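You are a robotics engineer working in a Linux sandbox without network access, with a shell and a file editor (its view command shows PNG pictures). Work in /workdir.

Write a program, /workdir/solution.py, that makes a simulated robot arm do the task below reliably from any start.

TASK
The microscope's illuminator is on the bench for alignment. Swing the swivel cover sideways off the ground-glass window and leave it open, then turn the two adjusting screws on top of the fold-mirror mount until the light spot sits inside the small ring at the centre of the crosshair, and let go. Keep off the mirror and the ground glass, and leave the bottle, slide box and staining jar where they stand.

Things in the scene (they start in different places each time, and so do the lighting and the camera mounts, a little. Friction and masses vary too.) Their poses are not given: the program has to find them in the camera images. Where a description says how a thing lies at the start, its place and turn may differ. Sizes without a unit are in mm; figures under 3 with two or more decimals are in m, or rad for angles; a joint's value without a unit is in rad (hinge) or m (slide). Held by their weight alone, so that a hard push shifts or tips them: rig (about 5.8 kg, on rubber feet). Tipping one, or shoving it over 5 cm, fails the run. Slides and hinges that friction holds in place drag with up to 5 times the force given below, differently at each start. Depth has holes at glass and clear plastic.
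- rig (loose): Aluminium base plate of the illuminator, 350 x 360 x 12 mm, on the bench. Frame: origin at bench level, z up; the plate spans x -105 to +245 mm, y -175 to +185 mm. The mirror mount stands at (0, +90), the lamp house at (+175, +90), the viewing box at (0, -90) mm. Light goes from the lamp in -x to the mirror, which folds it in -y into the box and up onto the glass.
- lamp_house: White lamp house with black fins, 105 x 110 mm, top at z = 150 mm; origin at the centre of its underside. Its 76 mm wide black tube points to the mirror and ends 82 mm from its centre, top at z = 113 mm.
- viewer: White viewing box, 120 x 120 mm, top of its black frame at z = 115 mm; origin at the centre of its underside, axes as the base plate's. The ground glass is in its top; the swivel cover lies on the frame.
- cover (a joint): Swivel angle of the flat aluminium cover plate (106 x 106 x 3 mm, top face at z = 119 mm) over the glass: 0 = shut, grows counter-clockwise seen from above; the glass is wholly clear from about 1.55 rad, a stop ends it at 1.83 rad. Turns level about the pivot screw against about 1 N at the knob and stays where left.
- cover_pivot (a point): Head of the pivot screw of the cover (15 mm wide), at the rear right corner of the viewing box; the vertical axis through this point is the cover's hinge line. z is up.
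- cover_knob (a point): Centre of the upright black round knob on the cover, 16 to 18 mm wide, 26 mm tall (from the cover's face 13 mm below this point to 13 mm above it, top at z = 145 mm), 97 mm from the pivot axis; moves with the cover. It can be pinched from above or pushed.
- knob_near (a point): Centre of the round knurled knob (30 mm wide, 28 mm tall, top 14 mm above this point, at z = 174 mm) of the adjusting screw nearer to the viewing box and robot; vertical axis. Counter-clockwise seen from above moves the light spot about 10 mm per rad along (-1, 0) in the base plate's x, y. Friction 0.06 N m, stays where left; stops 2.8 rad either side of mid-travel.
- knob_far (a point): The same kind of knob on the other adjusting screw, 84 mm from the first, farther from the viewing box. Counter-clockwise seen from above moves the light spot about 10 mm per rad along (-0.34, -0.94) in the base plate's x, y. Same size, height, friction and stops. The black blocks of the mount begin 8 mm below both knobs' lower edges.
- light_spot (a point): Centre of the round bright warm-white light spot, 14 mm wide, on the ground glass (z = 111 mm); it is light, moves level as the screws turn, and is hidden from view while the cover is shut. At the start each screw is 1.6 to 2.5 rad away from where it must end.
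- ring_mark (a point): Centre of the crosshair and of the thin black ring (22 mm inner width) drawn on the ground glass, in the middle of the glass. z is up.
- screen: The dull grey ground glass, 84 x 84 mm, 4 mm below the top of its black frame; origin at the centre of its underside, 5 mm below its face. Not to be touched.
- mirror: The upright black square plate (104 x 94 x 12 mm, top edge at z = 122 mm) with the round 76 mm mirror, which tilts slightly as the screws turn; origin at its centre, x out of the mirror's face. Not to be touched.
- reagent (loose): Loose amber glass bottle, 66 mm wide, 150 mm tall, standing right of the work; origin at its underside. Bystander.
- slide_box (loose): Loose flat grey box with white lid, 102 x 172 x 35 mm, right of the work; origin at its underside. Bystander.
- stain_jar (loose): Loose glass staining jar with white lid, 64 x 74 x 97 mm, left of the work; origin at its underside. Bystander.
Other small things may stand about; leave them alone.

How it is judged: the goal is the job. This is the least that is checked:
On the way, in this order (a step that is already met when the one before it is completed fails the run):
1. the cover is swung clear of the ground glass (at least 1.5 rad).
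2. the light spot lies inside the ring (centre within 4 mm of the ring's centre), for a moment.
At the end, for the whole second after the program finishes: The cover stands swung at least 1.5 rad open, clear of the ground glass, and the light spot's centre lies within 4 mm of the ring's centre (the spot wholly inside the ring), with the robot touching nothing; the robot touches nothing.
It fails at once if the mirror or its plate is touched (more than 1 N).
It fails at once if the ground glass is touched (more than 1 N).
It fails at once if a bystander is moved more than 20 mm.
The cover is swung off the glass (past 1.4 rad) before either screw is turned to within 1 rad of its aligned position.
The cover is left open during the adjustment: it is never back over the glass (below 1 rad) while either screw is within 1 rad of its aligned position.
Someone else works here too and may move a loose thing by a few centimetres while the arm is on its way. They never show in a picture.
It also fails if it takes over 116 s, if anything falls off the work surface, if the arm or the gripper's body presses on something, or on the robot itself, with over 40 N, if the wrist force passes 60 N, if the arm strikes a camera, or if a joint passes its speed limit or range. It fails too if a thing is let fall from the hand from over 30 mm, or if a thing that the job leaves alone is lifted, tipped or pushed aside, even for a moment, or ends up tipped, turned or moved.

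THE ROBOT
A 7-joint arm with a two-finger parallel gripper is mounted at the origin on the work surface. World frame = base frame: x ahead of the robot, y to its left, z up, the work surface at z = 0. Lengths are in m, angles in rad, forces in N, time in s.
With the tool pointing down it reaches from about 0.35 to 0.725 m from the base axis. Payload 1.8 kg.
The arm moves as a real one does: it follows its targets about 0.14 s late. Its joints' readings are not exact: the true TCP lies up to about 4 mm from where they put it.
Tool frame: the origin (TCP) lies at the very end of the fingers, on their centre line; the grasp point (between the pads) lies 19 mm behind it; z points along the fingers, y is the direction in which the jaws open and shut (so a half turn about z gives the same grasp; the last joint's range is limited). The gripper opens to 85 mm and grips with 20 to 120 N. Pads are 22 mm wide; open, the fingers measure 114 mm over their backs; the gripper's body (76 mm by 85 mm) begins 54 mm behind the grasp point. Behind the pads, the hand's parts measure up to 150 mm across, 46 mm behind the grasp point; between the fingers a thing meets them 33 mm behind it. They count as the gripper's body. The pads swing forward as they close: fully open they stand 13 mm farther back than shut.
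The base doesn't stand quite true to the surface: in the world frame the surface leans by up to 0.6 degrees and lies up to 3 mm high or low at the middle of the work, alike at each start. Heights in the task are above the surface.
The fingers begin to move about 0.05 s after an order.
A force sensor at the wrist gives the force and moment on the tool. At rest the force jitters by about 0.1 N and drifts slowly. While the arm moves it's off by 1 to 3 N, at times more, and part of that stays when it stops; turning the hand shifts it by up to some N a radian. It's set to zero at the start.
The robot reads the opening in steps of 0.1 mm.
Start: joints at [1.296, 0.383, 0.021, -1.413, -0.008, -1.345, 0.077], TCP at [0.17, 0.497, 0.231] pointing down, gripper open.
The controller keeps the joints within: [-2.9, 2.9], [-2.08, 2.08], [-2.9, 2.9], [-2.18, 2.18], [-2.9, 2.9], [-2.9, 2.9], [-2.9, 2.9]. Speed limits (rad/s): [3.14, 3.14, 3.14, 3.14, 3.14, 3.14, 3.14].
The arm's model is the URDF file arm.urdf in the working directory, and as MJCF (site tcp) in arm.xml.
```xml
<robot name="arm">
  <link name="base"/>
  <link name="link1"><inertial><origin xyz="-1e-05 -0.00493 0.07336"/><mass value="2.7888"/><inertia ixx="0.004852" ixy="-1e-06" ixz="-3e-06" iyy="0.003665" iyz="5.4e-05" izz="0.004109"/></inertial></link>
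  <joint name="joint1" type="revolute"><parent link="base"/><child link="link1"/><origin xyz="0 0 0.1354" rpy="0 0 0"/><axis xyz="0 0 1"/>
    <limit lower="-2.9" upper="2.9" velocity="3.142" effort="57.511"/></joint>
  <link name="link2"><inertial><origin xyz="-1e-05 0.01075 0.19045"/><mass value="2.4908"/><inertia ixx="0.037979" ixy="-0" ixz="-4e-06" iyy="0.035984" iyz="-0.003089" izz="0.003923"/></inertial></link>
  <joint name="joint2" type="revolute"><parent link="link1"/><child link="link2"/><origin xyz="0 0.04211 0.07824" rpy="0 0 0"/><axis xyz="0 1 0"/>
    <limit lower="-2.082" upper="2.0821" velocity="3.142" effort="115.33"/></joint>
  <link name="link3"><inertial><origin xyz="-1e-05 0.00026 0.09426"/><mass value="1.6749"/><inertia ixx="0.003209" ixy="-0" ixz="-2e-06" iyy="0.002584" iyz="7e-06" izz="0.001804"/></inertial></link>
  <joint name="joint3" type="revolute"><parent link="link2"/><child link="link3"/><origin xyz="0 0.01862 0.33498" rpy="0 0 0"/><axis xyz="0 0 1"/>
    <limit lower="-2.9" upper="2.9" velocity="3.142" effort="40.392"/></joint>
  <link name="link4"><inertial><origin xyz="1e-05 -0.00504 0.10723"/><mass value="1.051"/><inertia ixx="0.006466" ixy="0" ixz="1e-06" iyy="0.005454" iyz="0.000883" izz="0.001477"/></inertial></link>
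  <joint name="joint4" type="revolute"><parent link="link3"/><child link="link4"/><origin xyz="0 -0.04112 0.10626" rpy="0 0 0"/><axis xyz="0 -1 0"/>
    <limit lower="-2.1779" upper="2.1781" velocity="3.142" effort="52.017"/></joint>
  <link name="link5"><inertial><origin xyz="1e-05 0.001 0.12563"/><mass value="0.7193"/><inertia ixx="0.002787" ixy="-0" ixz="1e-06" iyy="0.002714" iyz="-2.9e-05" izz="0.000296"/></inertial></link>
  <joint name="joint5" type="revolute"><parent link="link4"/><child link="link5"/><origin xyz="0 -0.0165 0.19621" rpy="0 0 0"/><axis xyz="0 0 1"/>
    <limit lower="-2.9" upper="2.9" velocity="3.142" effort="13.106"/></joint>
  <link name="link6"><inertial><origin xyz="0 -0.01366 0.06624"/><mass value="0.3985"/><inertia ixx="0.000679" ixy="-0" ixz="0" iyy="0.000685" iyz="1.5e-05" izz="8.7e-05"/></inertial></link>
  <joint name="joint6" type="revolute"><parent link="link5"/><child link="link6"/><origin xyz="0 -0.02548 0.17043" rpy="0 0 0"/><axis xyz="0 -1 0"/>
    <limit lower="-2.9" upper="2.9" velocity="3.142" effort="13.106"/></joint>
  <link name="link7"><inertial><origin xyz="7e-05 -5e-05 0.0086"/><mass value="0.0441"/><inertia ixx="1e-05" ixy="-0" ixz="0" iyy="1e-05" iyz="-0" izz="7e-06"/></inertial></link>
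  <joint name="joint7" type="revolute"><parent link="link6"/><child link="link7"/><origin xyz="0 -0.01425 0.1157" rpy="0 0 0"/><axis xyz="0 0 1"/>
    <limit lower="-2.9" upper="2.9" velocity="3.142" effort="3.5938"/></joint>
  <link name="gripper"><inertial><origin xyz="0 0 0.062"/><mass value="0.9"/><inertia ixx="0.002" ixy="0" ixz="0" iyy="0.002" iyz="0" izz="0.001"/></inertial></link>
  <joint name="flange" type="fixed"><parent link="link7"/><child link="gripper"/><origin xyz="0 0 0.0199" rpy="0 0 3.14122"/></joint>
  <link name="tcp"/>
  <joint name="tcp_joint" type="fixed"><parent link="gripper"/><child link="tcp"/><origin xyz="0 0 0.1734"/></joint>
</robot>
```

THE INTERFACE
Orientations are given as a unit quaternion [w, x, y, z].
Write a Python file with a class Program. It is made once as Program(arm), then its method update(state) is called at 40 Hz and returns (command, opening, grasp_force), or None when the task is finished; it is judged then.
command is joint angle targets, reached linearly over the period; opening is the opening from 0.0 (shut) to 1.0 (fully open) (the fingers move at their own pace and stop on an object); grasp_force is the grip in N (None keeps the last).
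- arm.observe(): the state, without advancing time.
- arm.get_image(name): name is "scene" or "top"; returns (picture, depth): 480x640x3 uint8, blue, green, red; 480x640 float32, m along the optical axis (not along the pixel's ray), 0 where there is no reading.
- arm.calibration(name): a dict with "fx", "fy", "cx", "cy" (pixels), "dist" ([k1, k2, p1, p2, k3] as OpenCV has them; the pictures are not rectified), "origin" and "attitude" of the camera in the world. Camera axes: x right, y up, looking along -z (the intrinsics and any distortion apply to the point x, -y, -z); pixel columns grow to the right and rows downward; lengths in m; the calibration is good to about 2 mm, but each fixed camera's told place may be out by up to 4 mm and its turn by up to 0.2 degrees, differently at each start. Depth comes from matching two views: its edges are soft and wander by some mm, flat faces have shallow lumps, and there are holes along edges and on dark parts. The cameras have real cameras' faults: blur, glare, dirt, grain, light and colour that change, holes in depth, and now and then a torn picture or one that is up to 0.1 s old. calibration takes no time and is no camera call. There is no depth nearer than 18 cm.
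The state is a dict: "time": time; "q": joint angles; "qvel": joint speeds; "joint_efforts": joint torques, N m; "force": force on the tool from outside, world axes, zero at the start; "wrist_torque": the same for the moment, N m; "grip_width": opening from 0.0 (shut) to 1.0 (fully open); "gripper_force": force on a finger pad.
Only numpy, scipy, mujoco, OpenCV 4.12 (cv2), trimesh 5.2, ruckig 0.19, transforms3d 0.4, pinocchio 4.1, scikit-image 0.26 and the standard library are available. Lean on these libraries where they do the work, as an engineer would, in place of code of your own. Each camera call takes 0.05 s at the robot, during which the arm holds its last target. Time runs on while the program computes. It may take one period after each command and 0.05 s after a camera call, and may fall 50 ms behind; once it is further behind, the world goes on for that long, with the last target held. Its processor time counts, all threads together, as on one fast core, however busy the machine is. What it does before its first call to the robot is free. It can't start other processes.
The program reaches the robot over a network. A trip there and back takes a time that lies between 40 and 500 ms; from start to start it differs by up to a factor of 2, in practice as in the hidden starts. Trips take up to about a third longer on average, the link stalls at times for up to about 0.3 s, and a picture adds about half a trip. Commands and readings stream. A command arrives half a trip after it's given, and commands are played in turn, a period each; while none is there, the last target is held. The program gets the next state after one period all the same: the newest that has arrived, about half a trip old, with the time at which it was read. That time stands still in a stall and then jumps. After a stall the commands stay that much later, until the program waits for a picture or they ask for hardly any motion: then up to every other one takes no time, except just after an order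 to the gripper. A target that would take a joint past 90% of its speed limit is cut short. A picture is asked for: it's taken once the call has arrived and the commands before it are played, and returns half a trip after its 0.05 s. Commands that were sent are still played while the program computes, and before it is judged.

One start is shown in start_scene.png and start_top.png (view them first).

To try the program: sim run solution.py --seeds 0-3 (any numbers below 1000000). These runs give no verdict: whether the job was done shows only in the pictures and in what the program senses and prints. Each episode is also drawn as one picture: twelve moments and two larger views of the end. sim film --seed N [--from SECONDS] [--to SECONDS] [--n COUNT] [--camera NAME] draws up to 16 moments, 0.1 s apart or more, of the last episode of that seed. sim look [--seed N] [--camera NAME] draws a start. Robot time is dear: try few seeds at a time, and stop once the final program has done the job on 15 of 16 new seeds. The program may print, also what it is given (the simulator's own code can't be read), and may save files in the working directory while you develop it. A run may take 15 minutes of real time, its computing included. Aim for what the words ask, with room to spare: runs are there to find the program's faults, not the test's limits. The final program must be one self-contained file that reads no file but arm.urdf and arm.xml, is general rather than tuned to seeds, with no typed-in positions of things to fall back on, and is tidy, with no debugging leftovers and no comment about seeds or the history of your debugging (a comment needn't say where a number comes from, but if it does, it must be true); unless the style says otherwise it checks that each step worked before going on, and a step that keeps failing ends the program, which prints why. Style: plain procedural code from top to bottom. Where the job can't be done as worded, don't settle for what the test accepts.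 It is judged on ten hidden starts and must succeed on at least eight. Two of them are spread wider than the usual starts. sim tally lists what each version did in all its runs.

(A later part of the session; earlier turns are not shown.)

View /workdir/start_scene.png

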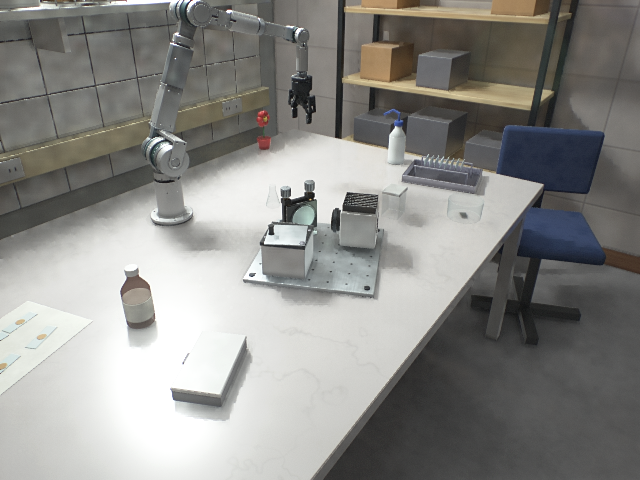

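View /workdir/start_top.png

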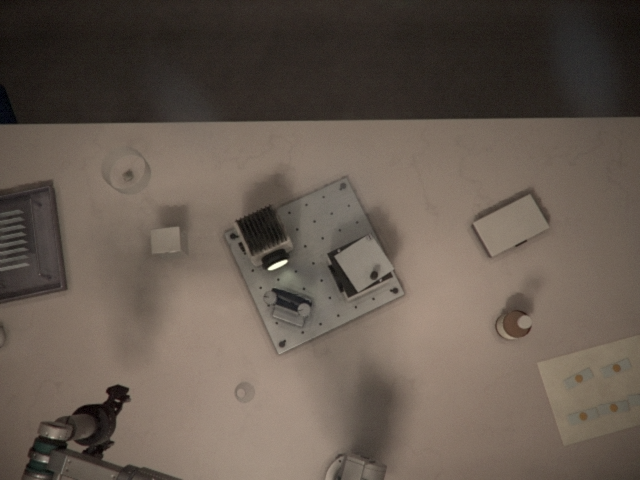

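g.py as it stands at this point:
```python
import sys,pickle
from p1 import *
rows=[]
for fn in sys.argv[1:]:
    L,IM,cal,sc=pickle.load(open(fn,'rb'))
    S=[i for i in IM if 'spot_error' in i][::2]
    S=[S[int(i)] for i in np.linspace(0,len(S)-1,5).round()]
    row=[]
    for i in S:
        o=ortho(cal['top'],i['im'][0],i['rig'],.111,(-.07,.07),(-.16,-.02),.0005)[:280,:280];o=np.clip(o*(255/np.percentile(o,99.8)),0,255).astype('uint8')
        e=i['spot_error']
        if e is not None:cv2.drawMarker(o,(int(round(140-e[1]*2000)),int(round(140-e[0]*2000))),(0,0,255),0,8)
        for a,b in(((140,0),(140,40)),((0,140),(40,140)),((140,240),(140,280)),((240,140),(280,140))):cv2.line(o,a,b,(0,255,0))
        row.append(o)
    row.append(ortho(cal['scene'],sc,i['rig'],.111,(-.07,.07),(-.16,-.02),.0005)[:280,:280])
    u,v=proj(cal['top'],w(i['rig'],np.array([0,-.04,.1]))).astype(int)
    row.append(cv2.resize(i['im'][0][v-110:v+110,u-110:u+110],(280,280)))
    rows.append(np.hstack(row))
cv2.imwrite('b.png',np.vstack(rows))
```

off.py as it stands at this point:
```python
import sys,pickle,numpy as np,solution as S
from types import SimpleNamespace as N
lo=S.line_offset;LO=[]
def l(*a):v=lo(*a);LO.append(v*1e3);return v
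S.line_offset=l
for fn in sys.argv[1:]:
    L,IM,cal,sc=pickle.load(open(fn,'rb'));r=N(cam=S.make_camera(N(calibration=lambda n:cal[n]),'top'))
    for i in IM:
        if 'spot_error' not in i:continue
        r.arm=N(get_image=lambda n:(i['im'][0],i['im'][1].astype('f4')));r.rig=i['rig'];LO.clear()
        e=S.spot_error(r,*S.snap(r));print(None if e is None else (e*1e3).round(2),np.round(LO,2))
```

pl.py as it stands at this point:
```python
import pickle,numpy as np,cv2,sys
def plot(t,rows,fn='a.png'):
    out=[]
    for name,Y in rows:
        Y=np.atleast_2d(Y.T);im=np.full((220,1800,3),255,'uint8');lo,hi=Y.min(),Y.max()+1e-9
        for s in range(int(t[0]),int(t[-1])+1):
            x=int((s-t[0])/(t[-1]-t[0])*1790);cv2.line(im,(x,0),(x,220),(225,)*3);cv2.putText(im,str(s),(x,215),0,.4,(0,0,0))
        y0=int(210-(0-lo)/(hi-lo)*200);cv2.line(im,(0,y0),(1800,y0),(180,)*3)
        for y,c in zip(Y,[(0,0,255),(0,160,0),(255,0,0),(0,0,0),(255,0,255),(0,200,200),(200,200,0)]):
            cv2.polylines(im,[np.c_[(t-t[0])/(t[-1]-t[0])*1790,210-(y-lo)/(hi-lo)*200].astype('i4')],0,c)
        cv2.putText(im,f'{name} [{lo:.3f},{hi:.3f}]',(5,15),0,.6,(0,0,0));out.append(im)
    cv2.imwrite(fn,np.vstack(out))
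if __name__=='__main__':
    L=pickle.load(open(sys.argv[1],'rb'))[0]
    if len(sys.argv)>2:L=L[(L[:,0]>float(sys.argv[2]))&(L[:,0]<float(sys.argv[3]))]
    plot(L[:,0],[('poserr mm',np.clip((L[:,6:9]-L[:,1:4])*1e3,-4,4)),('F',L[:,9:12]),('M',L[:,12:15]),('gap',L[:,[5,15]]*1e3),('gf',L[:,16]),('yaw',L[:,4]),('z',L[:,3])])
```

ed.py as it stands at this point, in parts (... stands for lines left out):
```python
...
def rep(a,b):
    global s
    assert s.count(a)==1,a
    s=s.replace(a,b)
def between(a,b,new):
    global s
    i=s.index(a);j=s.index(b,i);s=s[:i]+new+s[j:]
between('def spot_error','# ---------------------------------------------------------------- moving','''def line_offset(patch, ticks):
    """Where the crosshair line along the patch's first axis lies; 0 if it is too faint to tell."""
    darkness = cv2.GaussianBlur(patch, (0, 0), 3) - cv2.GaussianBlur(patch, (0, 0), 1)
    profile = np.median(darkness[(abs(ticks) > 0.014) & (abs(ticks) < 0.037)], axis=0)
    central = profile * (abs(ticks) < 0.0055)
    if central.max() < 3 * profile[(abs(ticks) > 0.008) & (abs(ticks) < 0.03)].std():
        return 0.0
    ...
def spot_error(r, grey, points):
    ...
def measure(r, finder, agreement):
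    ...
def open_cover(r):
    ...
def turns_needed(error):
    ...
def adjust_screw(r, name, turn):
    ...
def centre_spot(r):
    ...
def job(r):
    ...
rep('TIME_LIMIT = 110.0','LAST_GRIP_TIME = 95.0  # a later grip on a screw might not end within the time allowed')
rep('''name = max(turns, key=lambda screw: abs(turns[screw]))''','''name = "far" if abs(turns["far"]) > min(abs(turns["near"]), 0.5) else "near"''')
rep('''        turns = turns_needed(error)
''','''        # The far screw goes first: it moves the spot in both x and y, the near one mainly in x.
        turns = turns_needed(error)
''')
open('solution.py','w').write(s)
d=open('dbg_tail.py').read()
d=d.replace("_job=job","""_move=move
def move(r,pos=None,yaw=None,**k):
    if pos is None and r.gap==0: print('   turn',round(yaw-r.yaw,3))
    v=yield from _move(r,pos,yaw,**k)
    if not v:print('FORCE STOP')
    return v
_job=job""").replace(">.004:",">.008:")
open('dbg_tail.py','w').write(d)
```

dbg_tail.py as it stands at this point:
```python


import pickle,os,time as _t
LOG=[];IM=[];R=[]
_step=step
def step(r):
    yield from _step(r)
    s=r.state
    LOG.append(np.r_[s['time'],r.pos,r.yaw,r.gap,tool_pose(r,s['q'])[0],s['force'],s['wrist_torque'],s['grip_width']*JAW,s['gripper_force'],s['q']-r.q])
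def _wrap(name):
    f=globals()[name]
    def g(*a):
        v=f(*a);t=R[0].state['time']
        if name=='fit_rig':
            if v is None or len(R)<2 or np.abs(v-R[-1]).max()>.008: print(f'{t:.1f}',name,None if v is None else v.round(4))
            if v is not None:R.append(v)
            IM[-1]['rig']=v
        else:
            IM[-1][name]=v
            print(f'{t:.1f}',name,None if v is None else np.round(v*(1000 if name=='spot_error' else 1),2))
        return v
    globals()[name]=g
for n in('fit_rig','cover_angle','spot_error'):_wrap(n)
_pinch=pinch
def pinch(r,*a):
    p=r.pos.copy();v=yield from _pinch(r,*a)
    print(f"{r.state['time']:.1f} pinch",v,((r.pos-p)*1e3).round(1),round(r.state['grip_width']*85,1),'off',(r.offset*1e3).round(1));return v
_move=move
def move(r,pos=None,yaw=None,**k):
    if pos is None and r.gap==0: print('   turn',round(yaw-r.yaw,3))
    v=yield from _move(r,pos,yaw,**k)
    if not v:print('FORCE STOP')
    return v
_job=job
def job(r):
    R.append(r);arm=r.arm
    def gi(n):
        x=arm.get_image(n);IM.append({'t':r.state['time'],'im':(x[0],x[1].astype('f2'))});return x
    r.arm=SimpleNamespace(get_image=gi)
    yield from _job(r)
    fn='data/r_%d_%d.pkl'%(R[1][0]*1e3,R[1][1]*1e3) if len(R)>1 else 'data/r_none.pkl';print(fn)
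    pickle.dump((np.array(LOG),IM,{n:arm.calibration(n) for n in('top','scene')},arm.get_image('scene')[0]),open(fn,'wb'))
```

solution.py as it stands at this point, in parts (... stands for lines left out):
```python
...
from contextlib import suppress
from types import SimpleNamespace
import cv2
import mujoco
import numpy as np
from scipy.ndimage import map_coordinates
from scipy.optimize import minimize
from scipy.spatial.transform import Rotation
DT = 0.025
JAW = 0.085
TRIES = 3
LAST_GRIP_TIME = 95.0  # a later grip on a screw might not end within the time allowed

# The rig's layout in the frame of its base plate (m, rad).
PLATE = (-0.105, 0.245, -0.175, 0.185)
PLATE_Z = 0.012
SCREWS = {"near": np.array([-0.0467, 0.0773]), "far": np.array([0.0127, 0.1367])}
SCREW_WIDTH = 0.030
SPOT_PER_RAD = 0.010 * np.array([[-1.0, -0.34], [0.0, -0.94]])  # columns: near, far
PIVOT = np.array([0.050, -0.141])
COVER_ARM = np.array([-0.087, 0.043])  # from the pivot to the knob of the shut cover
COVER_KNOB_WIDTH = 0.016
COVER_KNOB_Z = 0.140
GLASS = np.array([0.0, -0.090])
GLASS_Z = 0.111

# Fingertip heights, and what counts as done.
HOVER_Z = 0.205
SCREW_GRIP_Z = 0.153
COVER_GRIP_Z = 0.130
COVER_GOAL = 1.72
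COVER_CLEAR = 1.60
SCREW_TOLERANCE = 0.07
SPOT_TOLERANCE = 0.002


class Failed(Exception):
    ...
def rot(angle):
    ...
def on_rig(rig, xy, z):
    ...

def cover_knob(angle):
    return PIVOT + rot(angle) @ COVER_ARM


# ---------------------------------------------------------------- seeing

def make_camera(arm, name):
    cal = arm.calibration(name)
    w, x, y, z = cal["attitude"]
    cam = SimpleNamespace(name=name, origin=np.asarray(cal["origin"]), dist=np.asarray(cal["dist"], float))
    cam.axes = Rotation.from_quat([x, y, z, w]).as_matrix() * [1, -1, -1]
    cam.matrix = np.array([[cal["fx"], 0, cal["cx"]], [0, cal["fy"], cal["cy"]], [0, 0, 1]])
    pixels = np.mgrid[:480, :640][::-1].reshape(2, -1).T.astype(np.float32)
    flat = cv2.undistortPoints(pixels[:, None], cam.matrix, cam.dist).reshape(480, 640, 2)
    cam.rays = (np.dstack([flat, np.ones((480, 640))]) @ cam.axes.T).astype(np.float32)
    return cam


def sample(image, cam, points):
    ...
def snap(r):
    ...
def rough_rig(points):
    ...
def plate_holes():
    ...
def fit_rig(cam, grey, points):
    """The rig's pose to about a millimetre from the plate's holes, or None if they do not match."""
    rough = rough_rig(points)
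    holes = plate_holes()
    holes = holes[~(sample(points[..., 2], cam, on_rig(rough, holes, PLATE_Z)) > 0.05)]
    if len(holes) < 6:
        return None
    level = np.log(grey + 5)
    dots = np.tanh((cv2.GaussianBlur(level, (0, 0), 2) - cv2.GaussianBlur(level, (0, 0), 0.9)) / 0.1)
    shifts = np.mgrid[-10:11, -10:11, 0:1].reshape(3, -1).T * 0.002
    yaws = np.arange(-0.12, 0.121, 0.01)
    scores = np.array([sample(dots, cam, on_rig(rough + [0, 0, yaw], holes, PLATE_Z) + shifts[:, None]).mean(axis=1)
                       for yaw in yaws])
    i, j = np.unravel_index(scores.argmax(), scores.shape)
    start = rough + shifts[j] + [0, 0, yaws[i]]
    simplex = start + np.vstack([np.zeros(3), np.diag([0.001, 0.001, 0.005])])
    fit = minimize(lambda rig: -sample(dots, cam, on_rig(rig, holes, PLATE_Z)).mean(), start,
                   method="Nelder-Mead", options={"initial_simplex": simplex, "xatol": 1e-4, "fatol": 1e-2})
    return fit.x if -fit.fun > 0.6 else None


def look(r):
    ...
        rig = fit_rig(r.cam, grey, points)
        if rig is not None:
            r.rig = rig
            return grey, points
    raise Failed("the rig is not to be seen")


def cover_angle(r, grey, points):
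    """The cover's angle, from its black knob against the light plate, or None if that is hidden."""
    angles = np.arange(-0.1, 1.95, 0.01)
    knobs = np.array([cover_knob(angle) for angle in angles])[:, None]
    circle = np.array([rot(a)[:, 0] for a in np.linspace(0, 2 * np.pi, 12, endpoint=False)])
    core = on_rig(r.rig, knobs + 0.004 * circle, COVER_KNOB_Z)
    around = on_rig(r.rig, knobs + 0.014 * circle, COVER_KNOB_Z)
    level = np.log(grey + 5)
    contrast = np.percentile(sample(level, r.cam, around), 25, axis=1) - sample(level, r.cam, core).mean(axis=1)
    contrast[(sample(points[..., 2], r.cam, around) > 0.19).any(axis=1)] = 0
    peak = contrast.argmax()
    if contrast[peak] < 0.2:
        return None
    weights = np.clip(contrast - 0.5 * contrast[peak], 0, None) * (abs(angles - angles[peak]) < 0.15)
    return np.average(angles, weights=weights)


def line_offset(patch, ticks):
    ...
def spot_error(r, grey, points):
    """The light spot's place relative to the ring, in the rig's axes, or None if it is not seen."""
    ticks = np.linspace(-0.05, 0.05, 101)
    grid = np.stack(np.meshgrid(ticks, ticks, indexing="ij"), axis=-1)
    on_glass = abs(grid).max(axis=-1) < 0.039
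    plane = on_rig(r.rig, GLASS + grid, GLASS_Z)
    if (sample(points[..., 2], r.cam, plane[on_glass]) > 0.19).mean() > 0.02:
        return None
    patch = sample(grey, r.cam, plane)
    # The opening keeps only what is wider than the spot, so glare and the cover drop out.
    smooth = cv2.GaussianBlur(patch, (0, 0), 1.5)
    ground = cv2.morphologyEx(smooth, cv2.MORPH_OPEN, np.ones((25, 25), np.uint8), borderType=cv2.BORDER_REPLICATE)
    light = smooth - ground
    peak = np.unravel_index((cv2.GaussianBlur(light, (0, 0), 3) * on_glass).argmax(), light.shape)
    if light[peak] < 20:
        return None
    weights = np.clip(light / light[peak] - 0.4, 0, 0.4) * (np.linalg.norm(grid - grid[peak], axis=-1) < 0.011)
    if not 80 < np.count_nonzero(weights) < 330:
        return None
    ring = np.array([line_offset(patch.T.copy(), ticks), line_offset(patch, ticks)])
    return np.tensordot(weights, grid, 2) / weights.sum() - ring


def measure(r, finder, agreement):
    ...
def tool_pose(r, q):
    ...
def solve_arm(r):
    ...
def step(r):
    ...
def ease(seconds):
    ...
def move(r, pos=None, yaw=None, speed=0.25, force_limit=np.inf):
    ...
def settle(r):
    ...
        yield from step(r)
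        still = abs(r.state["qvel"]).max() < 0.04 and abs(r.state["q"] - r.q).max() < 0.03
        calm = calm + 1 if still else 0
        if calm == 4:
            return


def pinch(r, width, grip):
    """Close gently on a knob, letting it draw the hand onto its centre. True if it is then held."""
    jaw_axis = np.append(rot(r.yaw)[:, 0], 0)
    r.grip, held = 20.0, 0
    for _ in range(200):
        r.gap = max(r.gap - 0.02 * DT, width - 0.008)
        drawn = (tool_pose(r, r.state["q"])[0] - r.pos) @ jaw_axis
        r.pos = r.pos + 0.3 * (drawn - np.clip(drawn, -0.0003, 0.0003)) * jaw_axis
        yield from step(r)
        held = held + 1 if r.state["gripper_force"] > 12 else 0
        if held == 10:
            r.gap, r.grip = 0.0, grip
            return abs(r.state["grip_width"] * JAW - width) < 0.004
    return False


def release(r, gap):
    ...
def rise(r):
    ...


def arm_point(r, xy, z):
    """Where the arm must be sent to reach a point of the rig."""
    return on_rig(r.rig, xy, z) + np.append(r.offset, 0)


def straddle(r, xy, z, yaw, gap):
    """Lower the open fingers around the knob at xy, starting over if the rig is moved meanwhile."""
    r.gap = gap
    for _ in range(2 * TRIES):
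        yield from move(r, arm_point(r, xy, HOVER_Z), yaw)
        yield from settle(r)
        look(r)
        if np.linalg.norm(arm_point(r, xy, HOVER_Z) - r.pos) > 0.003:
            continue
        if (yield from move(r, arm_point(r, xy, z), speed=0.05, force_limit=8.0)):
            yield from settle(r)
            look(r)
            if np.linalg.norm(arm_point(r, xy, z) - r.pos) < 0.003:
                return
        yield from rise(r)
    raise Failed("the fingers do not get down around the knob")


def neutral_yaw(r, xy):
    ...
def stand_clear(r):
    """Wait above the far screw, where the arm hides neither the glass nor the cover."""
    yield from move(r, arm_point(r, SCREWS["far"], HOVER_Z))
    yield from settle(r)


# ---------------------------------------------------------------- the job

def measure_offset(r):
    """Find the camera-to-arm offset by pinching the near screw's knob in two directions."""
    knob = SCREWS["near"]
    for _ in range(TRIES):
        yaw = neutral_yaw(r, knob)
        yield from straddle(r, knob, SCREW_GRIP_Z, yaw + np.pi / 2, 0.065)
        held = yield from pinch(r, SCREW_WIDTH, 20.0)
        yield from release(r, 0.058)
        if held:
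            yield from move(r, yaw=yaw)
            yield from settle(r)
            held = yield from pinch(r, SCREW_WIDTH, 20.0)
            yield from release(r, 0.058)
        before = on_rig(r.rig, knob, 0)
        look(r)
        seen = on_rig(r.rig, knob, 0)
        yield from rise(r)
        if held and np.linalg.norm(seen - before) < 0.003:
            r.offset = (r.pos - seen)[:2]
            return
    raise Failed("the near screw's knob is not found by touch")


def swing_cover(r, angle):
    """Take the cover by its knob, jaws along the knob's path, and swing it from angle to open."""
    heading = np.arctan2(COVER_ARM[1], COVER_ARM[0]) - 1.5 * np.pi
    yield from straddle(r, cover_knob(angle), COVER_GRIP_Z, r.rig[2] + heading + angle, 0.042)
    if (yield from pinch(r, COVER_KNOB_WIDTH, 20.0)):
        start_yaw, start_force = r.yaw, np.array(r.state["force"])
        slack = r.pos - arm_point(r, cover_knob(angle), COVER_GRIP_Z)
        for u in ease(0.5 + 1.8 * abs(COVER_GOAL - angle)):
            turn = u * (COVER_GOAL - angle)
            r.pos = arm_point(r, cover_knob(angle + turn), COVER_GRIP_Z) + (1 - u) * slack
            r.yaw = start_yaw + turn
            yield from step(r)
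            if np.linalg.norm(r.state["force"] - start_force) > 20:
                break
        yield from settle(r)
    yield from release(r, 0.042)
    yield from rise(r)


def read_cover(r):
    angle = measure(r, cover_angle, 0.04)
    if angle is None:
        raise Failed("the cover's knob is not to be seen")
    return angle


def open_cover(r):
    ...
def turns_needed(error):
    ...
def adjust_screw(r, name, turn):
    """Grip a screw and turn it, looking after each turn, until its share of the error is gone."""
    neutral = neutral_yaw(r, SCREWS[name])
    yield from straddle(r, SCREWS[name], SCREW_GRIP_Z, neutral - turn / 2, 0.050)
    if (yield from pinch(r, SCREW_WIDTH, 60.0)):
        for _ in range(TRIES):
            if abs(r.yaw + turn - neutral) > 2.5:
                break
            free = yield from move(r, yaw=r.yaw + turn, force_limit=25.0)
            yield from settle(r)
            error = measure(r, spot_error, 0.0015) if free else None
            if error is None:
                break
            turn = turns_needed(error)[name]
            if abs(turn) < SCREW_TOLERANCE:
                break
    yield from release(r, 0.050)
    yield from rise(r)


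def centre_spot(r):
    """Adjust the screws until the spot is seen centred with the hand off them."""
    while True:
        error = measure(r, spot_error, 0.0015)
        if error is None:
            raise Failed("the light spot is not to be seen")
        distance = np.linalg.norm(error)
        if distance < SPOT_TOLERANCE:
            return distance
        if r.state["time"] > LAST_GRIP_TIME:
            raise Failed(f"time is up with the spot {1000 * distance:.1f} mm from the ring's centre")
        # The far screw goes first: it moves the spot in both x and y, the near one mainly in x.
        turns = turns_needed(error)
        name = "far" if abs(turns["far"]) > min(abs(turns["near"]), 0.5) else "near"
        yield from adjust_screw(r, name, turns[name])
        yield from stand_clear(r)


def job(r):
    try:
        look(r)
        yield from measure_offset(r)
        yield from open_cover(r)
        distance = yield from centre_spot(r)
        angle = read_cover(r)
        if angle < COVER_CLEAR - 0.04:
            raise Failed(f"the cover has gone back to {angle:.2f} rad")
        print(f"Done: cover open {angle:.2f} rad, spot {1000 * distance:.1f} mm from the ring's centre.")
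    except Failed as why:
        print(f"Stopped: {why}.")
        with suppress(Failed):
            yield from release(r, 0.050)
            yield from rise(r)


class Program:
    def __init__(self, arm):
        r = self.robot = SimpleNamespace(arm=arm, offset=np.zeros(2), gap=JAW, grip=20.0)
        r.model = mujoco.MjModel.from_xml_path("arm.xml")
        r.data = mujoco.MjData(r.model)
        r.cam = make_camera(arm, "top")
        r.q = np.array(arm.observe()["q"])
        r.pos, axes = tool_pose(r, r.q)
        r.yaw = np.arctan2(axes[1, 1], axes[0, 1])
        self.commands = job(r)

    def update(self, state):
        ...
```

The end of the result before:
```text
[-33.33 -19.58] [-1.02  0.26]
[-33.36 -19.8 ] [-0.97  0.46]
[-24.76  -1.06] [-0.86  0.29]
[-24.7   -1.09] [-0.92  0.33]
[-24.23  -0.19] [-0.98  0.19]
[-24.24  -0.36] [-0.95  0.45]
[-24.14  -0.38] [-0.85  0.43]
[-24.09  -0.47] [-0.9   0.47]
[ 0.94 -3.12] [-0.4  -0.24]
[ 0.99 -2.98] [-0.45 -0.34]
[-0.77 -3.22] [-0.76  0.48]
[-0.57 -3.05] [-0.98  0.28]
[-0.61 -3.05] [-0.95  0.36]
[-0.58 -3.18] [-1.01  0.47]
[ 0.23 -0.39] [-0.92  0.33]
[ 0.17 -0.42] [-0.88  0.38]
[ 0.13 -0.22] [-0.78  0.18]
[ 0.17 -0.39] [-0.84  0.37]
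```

```bash
cd /workdir; sim run dbg.py --seeds 1-4
```

```text
seed 1: ran (62.18 s, 0.16 s of it while the program computed)
  peaks (forces smoothed over 0.04 s; joint_speed as a share of its limit): {'wrist_N': 8.85, 'joint_speed': 0.59}
  printed:
    0.0 fit_rig [ 0.5322 -0.0017  0.2126]
    8.2 pinch True [1.8 0.2 0. ] 28.9 off [0. 0.]
    13.0 pinch True [ 0.7 -4.9  0. ] 28.9 off [0. 0.]
    16.1 cover_angle 0.13
    16.1 cover_angle 0.13
    23.7 pinch True [-0.  -0.2  0. ] 14.7 off [ 2.2 -4.9]
    31.1 cover_angle 1.66
    31.1 cover_angle 1.66
    31.1 spot_error [-26.79 -16.04]
    31.1 spot_error [-26.75 -16.07]
    38.2 pinch True [0. 0. 0.] 29.1 off [ 2.2 -4.9]
       turn -1.708
    40.7 spot_error [-19.88  -0.98]
    40.7 spot_error [-19.84  -1.08]
       turn -0.11
    42.5 spot_error [-19.28   0.3 ]
    42.5 spot_error [-19.37   0.26]
    45.1 spot_error [-19.24   0.28]
    45.1 spot_error [-19.34   0.18]
    52.6 pinch True [ 0.5 -0.3  0. ] 28.9 off [ 2.2 -4.9]
       turn -1.937
    55.1 spot_error [-0.14 -1.56]
    55.1 spot_error [ 0.15 -1.58]
    58.5 spot_error [ 0.   -1.65]
    58.5 spot_error [ 0.09 -1.48]
    58.5 cover_angle 1.66
    58.5 cover_angle 1.66
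    Done: cover open 1.66 rad, spot 1.6 mm from the ring's centre.
    data/r_532_-1.pkl
seed 2: ran (66.98 s, 0.1 s of it while the program computed)
  peaks (forces smoothed over 0.04 s; joint_speed as a share of its limit): {'wrist_N': 9.44, 'joint_speed': 0.58}; upsets: ['rig was moved 19 mm at 4.6 s']
  printed:
    0.0 fit_rig [ 0.5014  0.0146 -0.1645]
    5.1 fit_rig [ 0.5179  0.0057 -0.1635]
    12.2 pinch True [-0.6 -0.1  0. ] 28.9 off [0. 0.]
    17.0 pinch True [-0.1  0.2  0. ] 28.9 off [0. 0.]
    20.5 cover_angle 0.03
    20.5 cover_angle 0.02
    28.3 pinch True [0.7 1.  0. ] 14.6 off [-0.8  0. ]
    36.0 cover_angle 1.66
    36.0 cover_angle 1.66
    36.0 spot_error [-31.18 -19.11]
    36.0 spot_error [-30.58 -18.27]
    43.0 pinch True [-0.9  0.3  0. ] 29.1 off [-0.8  0. ]
       turn -1.988
    45.7 spot_error [-22.85  -1.12]
    45.7 spot_error [-23.18  -1.18]
       turn -0.122
    47.5 spot_error [-22.31  -0.07]
    47.5 spot_error [-2.28e+01 -2.00e-02]
    49.9 fit_rig [ 0.5173  0.0049 -0.158 ]
    49.9 spot_error [-21.9    1.25]
    49.9 fit_rig [ 0.5183  0.006  -0.1671]
    49.9 spot_error [-21.66  -0.13]
    57.5 pinch True [0. 0. 0.] 28.9 off [-0.8  0. ]
       turn -2.198
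    60.3 spot_error [ 0.02 -1.3 ]
    60.3 spot_error [ 0.2  -1.69]
    63.5 spot_error [ 0.46 -1.11]
    63.5 spot_error [ 0.66 -1.39]
    63.5 cover_angle 1.65
    63.5 cover_angle 1.66
    Done: cover open 1.65 rad, spot 1.4 mm from the ring's centre.
    data/r_501_14.pkl
seed 3: ran (70.73 s, 0.11 s of it while the program computed)
  peaks (forces smoothed over 0.04 s; joint_speed as a share of its limit): {'wrist_N': 7.61, 'joint_speed': 0.57}; upsets: ['rig was moved 25 mm at 2.0 s']
  printed:
    0.0 fit_rig [0.4663 0.0815 0.2949]
    3.2 fit_rig [0.4537 0.1022 0.3013]
    9.7 pinch True [1.6 0.6 0. ] 28.9 off [0. 0.]
    14.5 pinch True [-1.3  3.8  0. ] 28.9 off [0. 0.]
    17.3 cover_angle 0.07
    17.3 cover_angle 0.07
    25.1 pinch True [-0. -0.  0.] 14.7 off [0.2 4.7]
    32.5 cover_angle 1.65
    32.5 cover_angle 1.66
    32.5 spot_error [-24.86 -16.5 ]
    32.5 spot_error [-24.8  -16.28]
    39.3 pinch True [0. 0. 0.] 28.9 off [0.2 4.7]
       turn -1.744
    41.7 spot_error [-17.83  -0.41]
    41.7 spot_error [-17.93  -0.49]
    44.2 spot_error [-17.64  -0.51]
    44.2 spot_error [-17.37  -0.68]
    51.3 pinch True [0. 0. 0.] 28.9 off [0.2 4.7]
       turn -1.729
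    53.6 spot_error [-0.59 -2.24]
    53.6 spot_error [-0.58 -2.23]
    56.9 spot_error [-0.49 -2.24]
    56.9 spot_error [-0.55 -2.19]
    63.7 pinch True [ 0. -0.  0.] 28.9 off [0.2 4.7]
       turn -0.236
    64.8 spot_error [ 0.18 -0.45]
    64.8 spot_error [ 0.25 -0.31]
    67.3 spot_error [ 0.37 -0.1 ]
    67.3 spot_error [0.56 0.1 ]
    67.3 cover_angle 1.66
    67.3 cover_angle 1.66
    Done: cover open 1.66 rad, spot 0.5 mm from the ring's centre.
    data/r_466_81.pkl
seed 4: ran (70.18 s, 0.12 s of it while the program computed)
  peaks (forces smoothed over 0.04 s; joint_speed as a share of its limit): {'wrist_N': 8.37, 'joint_speed': 0.57}
  printed:
    0.0 fit_rig [ 0.4941  0.0419 -0.2534]
    7.8 pinch True [1.1 0.3 0. ] 28.9 off [0. 0.]
    12.3 pinch True [ 0.2 -0.8  0. ] 28.9 off [0. 0.]
    15.1 cover_angle 0.13
    15.1 cover_angle 0.14
    22.7 pinch True [-0.1 -0.1  0. ] 14.6 off [1.9 0.8]
    29.9 cover_angle 1.65
    29.9 cover_angle 1.66
    29.9 spot_error [-29.28 -14.93]
    29.9 spot_error [-29.71 -14.78]
    36.2 pinch True [ 0.3 -0.1  0. ] 29.1 off [1.9 0.8]
       turn -1.58
    38.6 spot_error [-22.88  -0.85]
    38.6 spot_error [-22.77  -1.28]
       turn -0.113
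    40.2 spot_error [-22.41   0.39]
    40.2 spot_error [-22.05   0.32]
    42.6 spot_error [-22.27   0.15]
    42.6 spot_error [-22.03   0.07]
    49.8 pinch True [ 0.3 -0.1  0. ] 28.9 off [1.9 0.8]
       turn -2.219
    52.5 spot_error [ 0.23 -2.19]
    52.5 spot_error [-0.41 -2.29]
       turn 0.072
    54.0 spot_error [-0.61 -2.27]
    54.0 spot_error [-0.82 -2.12]
    57.1 spot_error [-0.48 -2.22]
    57.1 spot_error [-0.46 -2.36]
    63.6 pinch True [ 0.1 -0.2  0. ] 29.1 off [1.9 0.8]
       turn -0.243
    64.6 spot_error [ 0.18 -0.06]
    64.6 spot_error [-0.01 -0.04]
    67.0 spot_error [ 0.43 -0.02]
    67.0 spot_error [ 0.15 -0.03]
    67.0 cover_angle 1.65
    67.0 cover_angle 1.65
    Done: cover open 1.65 rad, spot 0.3 mm from the ring's centre.
    data/r_494_41.pkl
seed 1 drawn, picture: /workdir/pics/film_12_1.png
seed 2 drawn, picture: /workdir/pics/film_12_2.png
seed 3 drawn, picture: /workdir/pics/film_12_3.png
seed 4 drawn, picture: /workdir/pics/film_12_4.png
4 run
```

```bash
cd /workdir; python g.py data/r_532_-1.pkl data/r_501_14.pkl data/r_466_81.pkl data/r_494_41.pkl; python off.py data/r_501_14.pkl; python pl.py data/r_501_14.pkl 0 38
```

View /workdir/b.png

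View /workdir/a.png

```text
[-31.18 -19.11] [-0.32  0.  ]
[-30.58 -18.27] [-0.93 -0.86]
[-22.85  -1.12] [-0.49  0.  ]
[-23.18  -1.18] [-0.16  0.  ]
[-22.31  -0.07] [-0.58  0.  ]
[-2.28e+01 -2.00e-02] [-0.19  0.  ]
[-21.9    1.25] [-0.8  0. ]
[-21.66  -0.13] [-1.01  0.  ]
[ 0.02 -1.3 ] [-0.65 -0.43]
[ 0.2  -1.69] [-0.66 -0.11]
[ 0.46 -1.11] [-0.52 -0.23]
[ 0.66 -1.39] [-1.17 -1.01]
```

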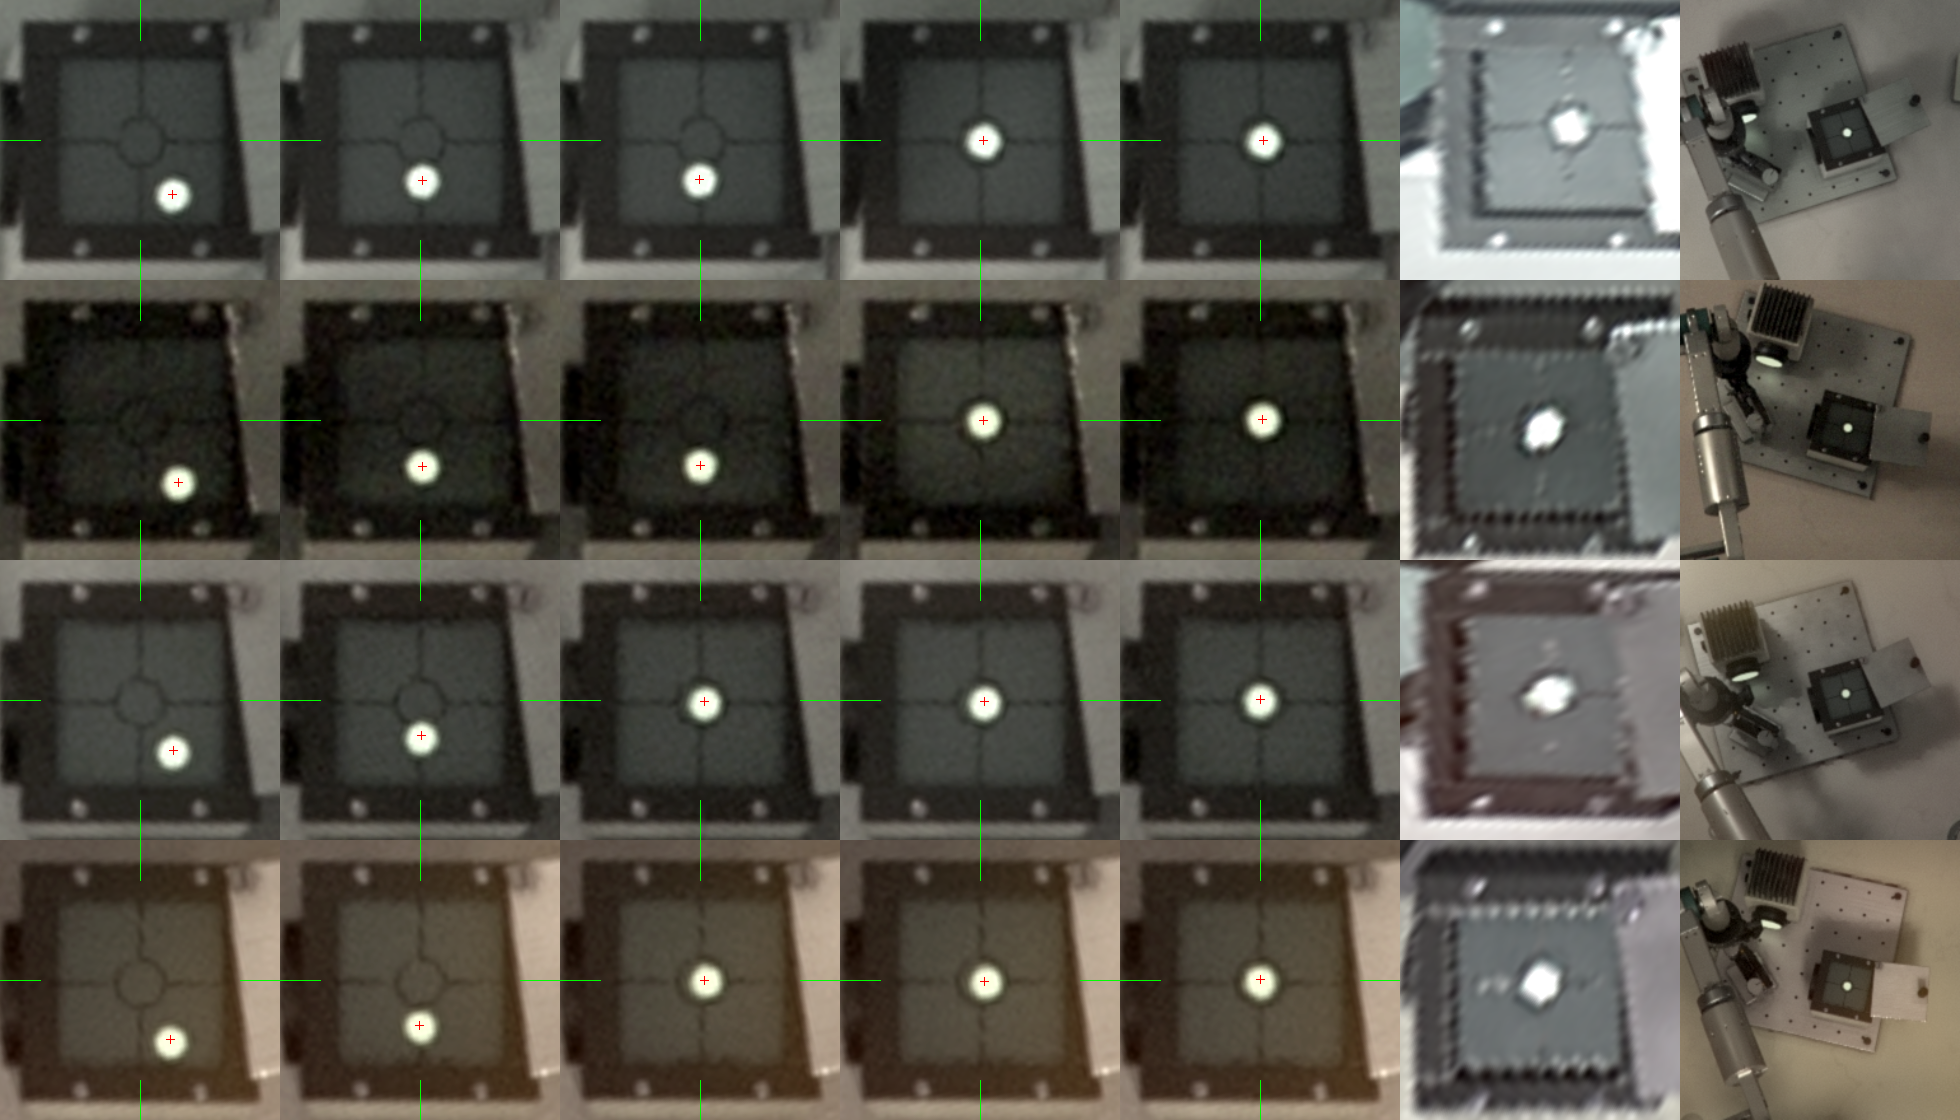

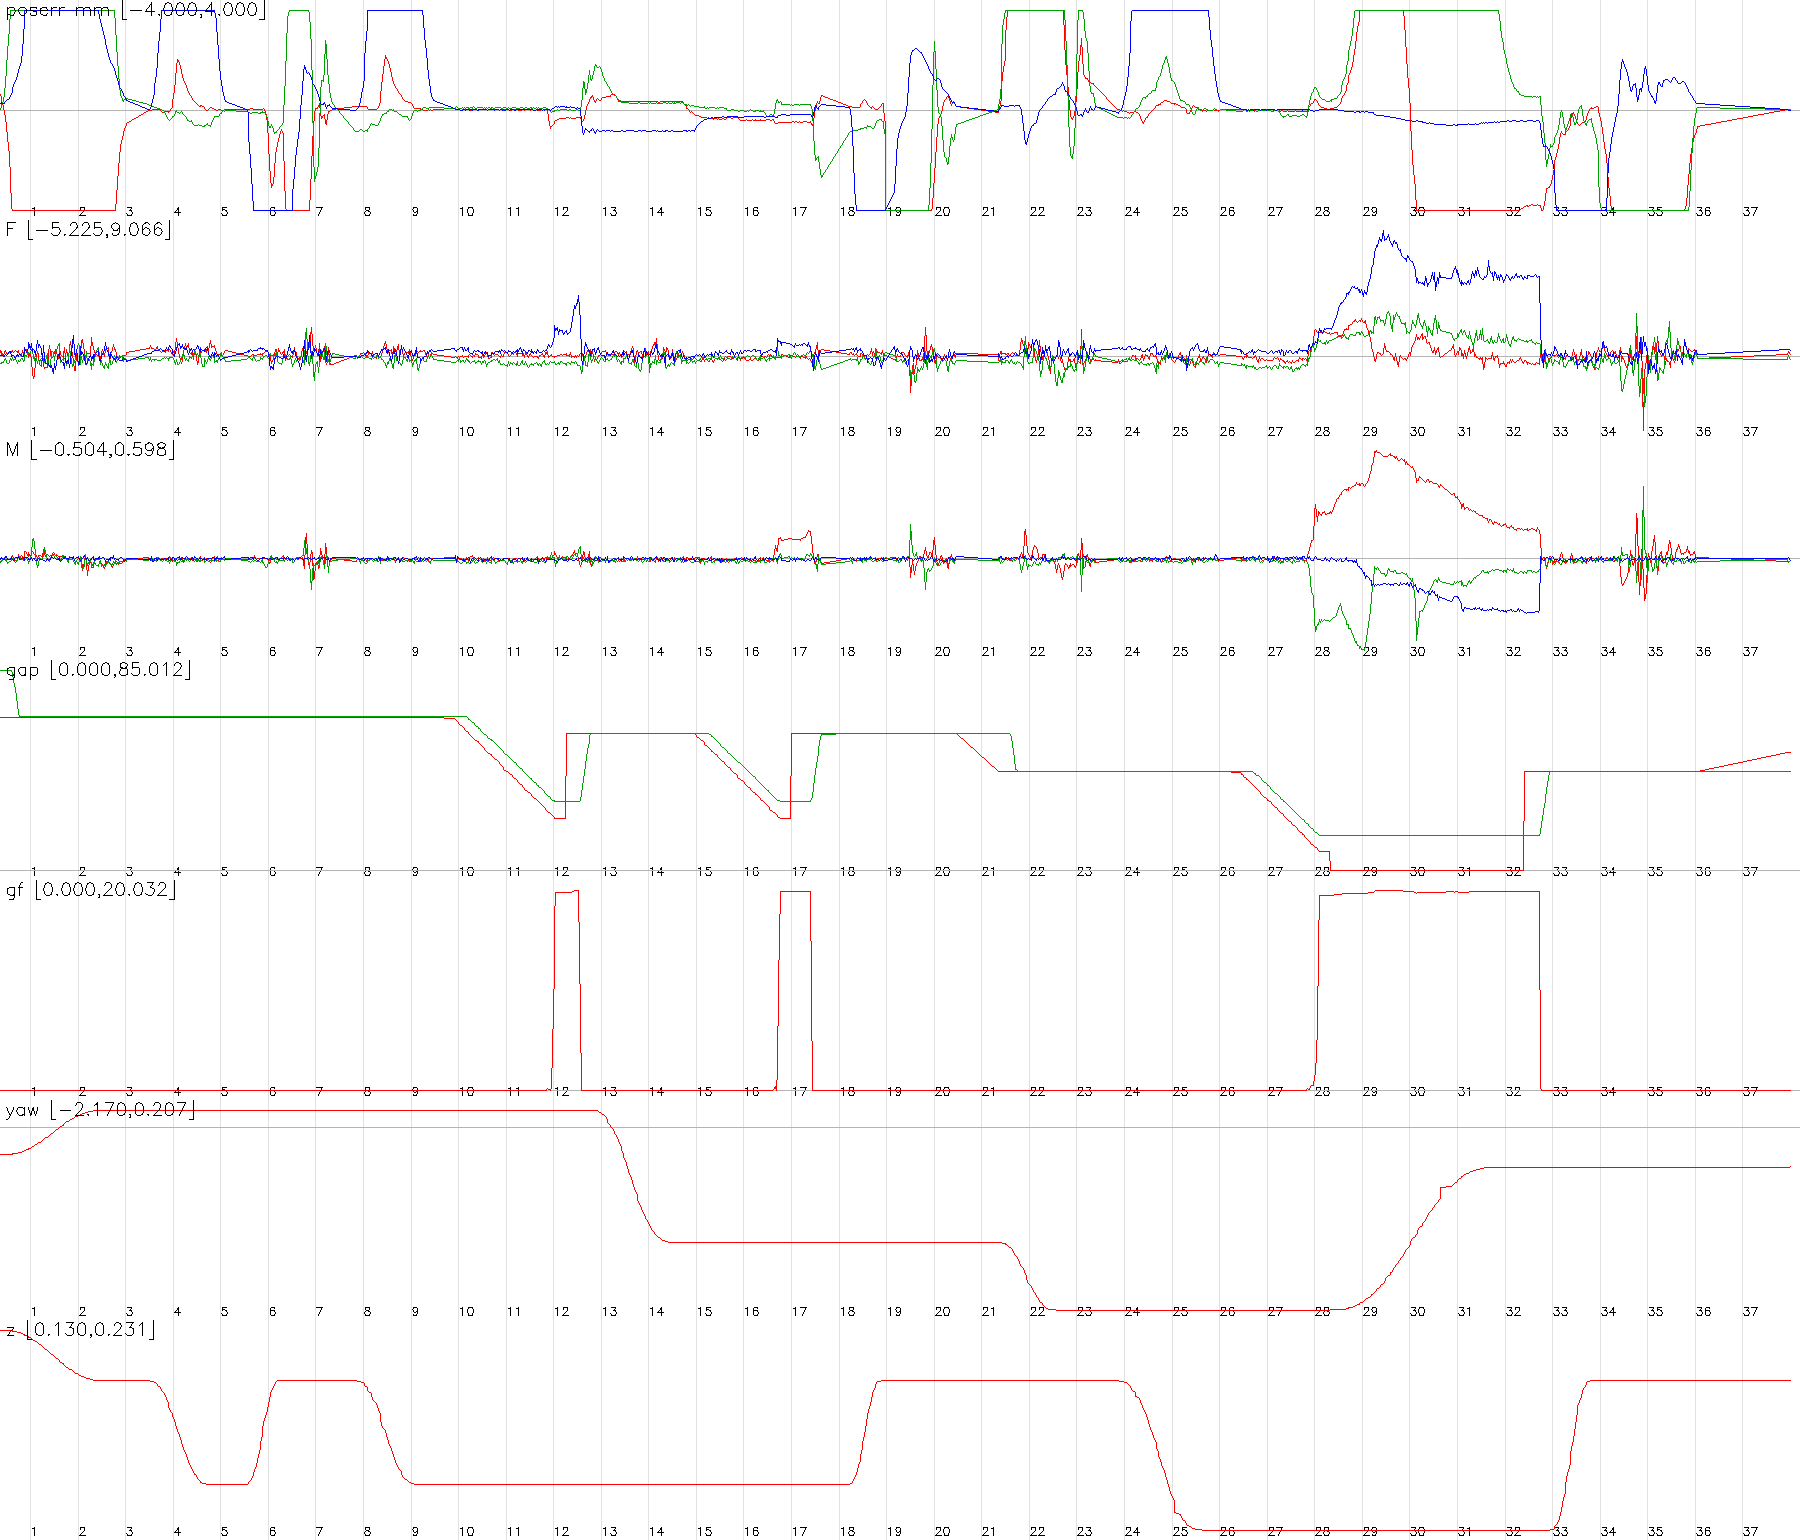

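```bash
cd /workdir; cat > ed2.py <<'E'
exec(open('ed.py').read().split("between('def spot_error'")[0])
rep('SPOT_PER_RAD = 0.010 * np.array([[-1.0, -0.34], [0.0, -0.94]])  # columns: near, far',
    'SPOT_PER_RAD = 0.010 * np.array([[-1.0, -0.40], [0.09, -0.90]])  # measured; columns: near, far')
rep('COVER_GOAL = 1.72','COVER_GOAL = 1.74')
rep('''    return fit.x if -fit.fun > 0.6 else None
''','''    matched = np.count_nonzero(sample(dots, cam, on_rig(fit.x, holes, PLATE_Z)) > 0.5)
    return fit.x if matched >= max(6, 0.4 * len(holes)) else None
''')
rep('''def cover_angle(''','''def rig_stayed(r, xy):
    """Look again. True if the rig's point xy is still where it was last seen."""
    before = on_rig(r.rig, xy, 0)
    look(r)
    return np.linalg.norm(on_rig(r.rig, xy, 0) - before) < 0.003


def cover_angle(''')
rep('''def pinch(r, width, grip):
    """Close gently on a knob, letting it draw the hand onto its centre. True if it is then held."""''',
'''def pinch(r, width, grip, play=0.008):
    """Close gently on a knob that is up to play off centre, letting it draw the hand onto its centre.

    Returns True if the knob is then held.
    """''')
rep('r.grip, held = 20.0, 0','r.gap, r.grip, held = width + 2 * play, 20.0, 0')
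rep('def straddle(r, xy, z, yaw, gap):','def straddle(r, xy, z, yaw, gap=0.066):')
rep('''        look(r)
        if np.linalg.norm(arm_point(r, xy, HOVER_Z) - r.pos) > 0.003:
            continue''','''        if not rig_stayed(r, xy):
            continue''')
rep('''            look(r)
            if np.linalg.norm(arm_point(r, xy, z) - r.pos) < 0.003:
''','''            if rig_stayed(r, xy):
''')
between('def measure_offset','def read_cover','''def measure_offset(r):
    """Find the camera-to-arm offset by pinching the near screw's knob across and along the mount."""
    knob = SCREWS["near"]
    for _ in range(TRIES):
        yield from straddle(r, knob, SCREW_GRIP_Z, r.rig[2] - np.pi / 4, JAW)
        held = yield from pinch(r, SCREW_WIDTH, 20.0, play=0.015)
        yield from release(r, 0.060)
        if held and rig_stayed(r, knob):
            yield from move(r, yaw=r.yaw - np.pi / 2)
            yield from settle(r)
            held = yield from pinch(r, SCREW_WIDTH, 20.0, play=0.014)
            yield from release(r, 0.060)
            if held and rig_stayed(r, knob):
                r.offset = (r.pos - on_rig(r.rig, knob, 0))[:2]
                yield from rise(r)
                return
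        yield from rise(r)
    raise Failed("the near screw's knob is not found by touch")


def swing_cover(r, angle):
    """Take the cover by its knob, jaws along the knob's path, and swing it from angle to open."""
    heading = np.arctan2(COVER_ARM[1], COVER_ARM[0]) - 1.5 * np.pi
    yield from straddle(r, cover_knob(angle), COVER_GRIP_Z, r.rig[2] + heading + angle)
    if (yield from pinch(r, COVER_KNOB_WIDTH, 20.0)) and rig_stayed(r, PIVOT):
        start_yaw, start_force = r.yaw, np.array(r.state["force"])
        slack = r.pos - arm_point(r, cover_knob(angle), COVER_GRIP_Z)
        for u in ease(0.5 + 1.8 * abs(COVER_GOAL - angle)):
            turn = u * (COVER_GOAL - angle)
            r.pos = arm_point(r, cover_knob(angle + turn), COVER_GRIP_Z) + (1 - u) * slack
            r.yaw = start_yaw + turn
            yield from step(r)
            if np.linalg.norm(r.state["force"] - start_force) > 25:
                break
        yield from settle(r)
    yield from release(r, 0.042)
    yield from rise(r)


''')
rep('neutral - turn / 2, 0.050)','neutral - turn / 2)')
rep('''    while True:
        error''','''    for grips_left in range(2 * TRIES, -1, -1):
        error''')
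rep('''        if r.state["time"] > LAST_GRIP_TIME:
            raise Failed(f"time is up with the spot {1000''','''        if grips_left == 0 or r.state["time"] > LAST_GRIP_TIME:
            raise Failed(f"the spot is still {1000''')
rep('''            yield from release(r, 0.050)
            yield from rise(r)


class''','''            yield from release(r, max(r.gap, 0.050))
            yield from rise(r)


class''')
open('solution.py','w').write(s)
d=open('dbg_tail.py').read().replace('def pinch(r,*a):','def pinch(r,*a,**k):').replace('_pinch(r,*a)','_pinch(r,*a,**k)')
open('dbg_tail.py','w').write(d)
E
python ed2.py; cat solution.py dbg_tail.py > dbg.py
cat > marg.py <<'E'
import sys,pickle,numpy as np
from types import SimpleNamespace as N
src=open('solution.py').read()
src=src.replace("    return fit.x if matched","    M['holes'].append(len(holes));M['frac'].append(matched/len(holes));M['dxy'].append(abs(fit.x-rough)[:2].max()*1e3);M['dyaw'].append(abs(fit.x-rough)[2])\n    return fit.x if matched")
src=src.replace("    if contrast[peak] <","    M['con'].append(contrast[peak]);M['con2'].append(contrast[abs(angles-angles[peak])>.2].max())\n    if contrast[peak] <")
src=src.replace("    if not 80 <","    M['light'].append(light[peak]);M['area'].append(np.count_nonzero(weights))\n    if not 80 <")
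import collections
for fn in sys.argv[1:]:
    M=collections.defaultdict(list);S={'M':M};exec(src,S)
    L,IM,cal,sc=pickle.load(open(fn,'rb'));r=N(cam=S['make_camera'](N(calibration=lambda n:cal[n]),'top'))
    for i in IM:
        r.arm=N(get_image=lambda n:(i['im'][0],i['im'][1].astype('f4')));g=S['snap'](r);r.rig=S['fit_rig'](r.cam,*g)
        for f in('spot_error','cover_angle'):
            if f in i:S[f](r,*g)
    print(fn[5:],' '.join(f'{k} {min(v):.3g}..{max(v):.3g} |' for k,v in M.items()))
E
python marg.py data/r_*; for s in 10 11 12 13 14 15 16 17 18 19 20 21; do sim look --seed $s --camera top; done
```

```text
r_466_81.pkl holes 20..22 | frac 0.95..1 | dxy 1.33..5.67 | dyaw 0.00084..0.00703 | con 0.841..1.21 | con2 0.0917..0.174 | light 148..183 | area 192..205 |
r_494_41.pkl holes 19..22 | frac 0.909..1 | dxy 2.14..7.64 | dyaw 0.0085..0.0157 | con 0.729..0.865 | con2 0.0434..0.13 | light 150..171 | area 188..199 |
r_501_14.pkl holes 19..22 | frac 0.95..1 | dxy 1.93..8.67 | dyaw 0.0146..0.0473 | con 1.15..1.77 | con2 0.0863..0.48 | light 168..200 | area 202..211 |
r_508_-13.pkl holes 19..21 | frac 0.9..1 | dxy 2.34..8.35 | dyaw 0.0129..0.0515 | con 0.452..1.09 | con2 0.0344..0.155 | light 169..204 | area 198..217 |
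r_532_-1.pkl holes 17..22 | frac 0.947..1 | dxy 4.81..7.49 | dyaw 0.0214..0.0325 | con 0.903..1.11 | con2 -0.0114..0.183 | light 172..192 | area 204..249 |
picture: /workdir/pics/look_1.png
picture: /workdir/pics/look_2.png
picture: /workdir/pics/look_3.png
picture: /workdir/pics/look_4.png
picture: /workdir/pics/look_5.png
picture: /workdir/pics/look_6.png
picture: /workdir/pics/look_7.png
picture: /workdir/pics/look_8.png
picture: /workdir/pics/look_9.png
picture: /workdir/pics/look_10.png
picture: /workdir/pics/look_11.png
picture: /workdir/pics/look_12.png
```

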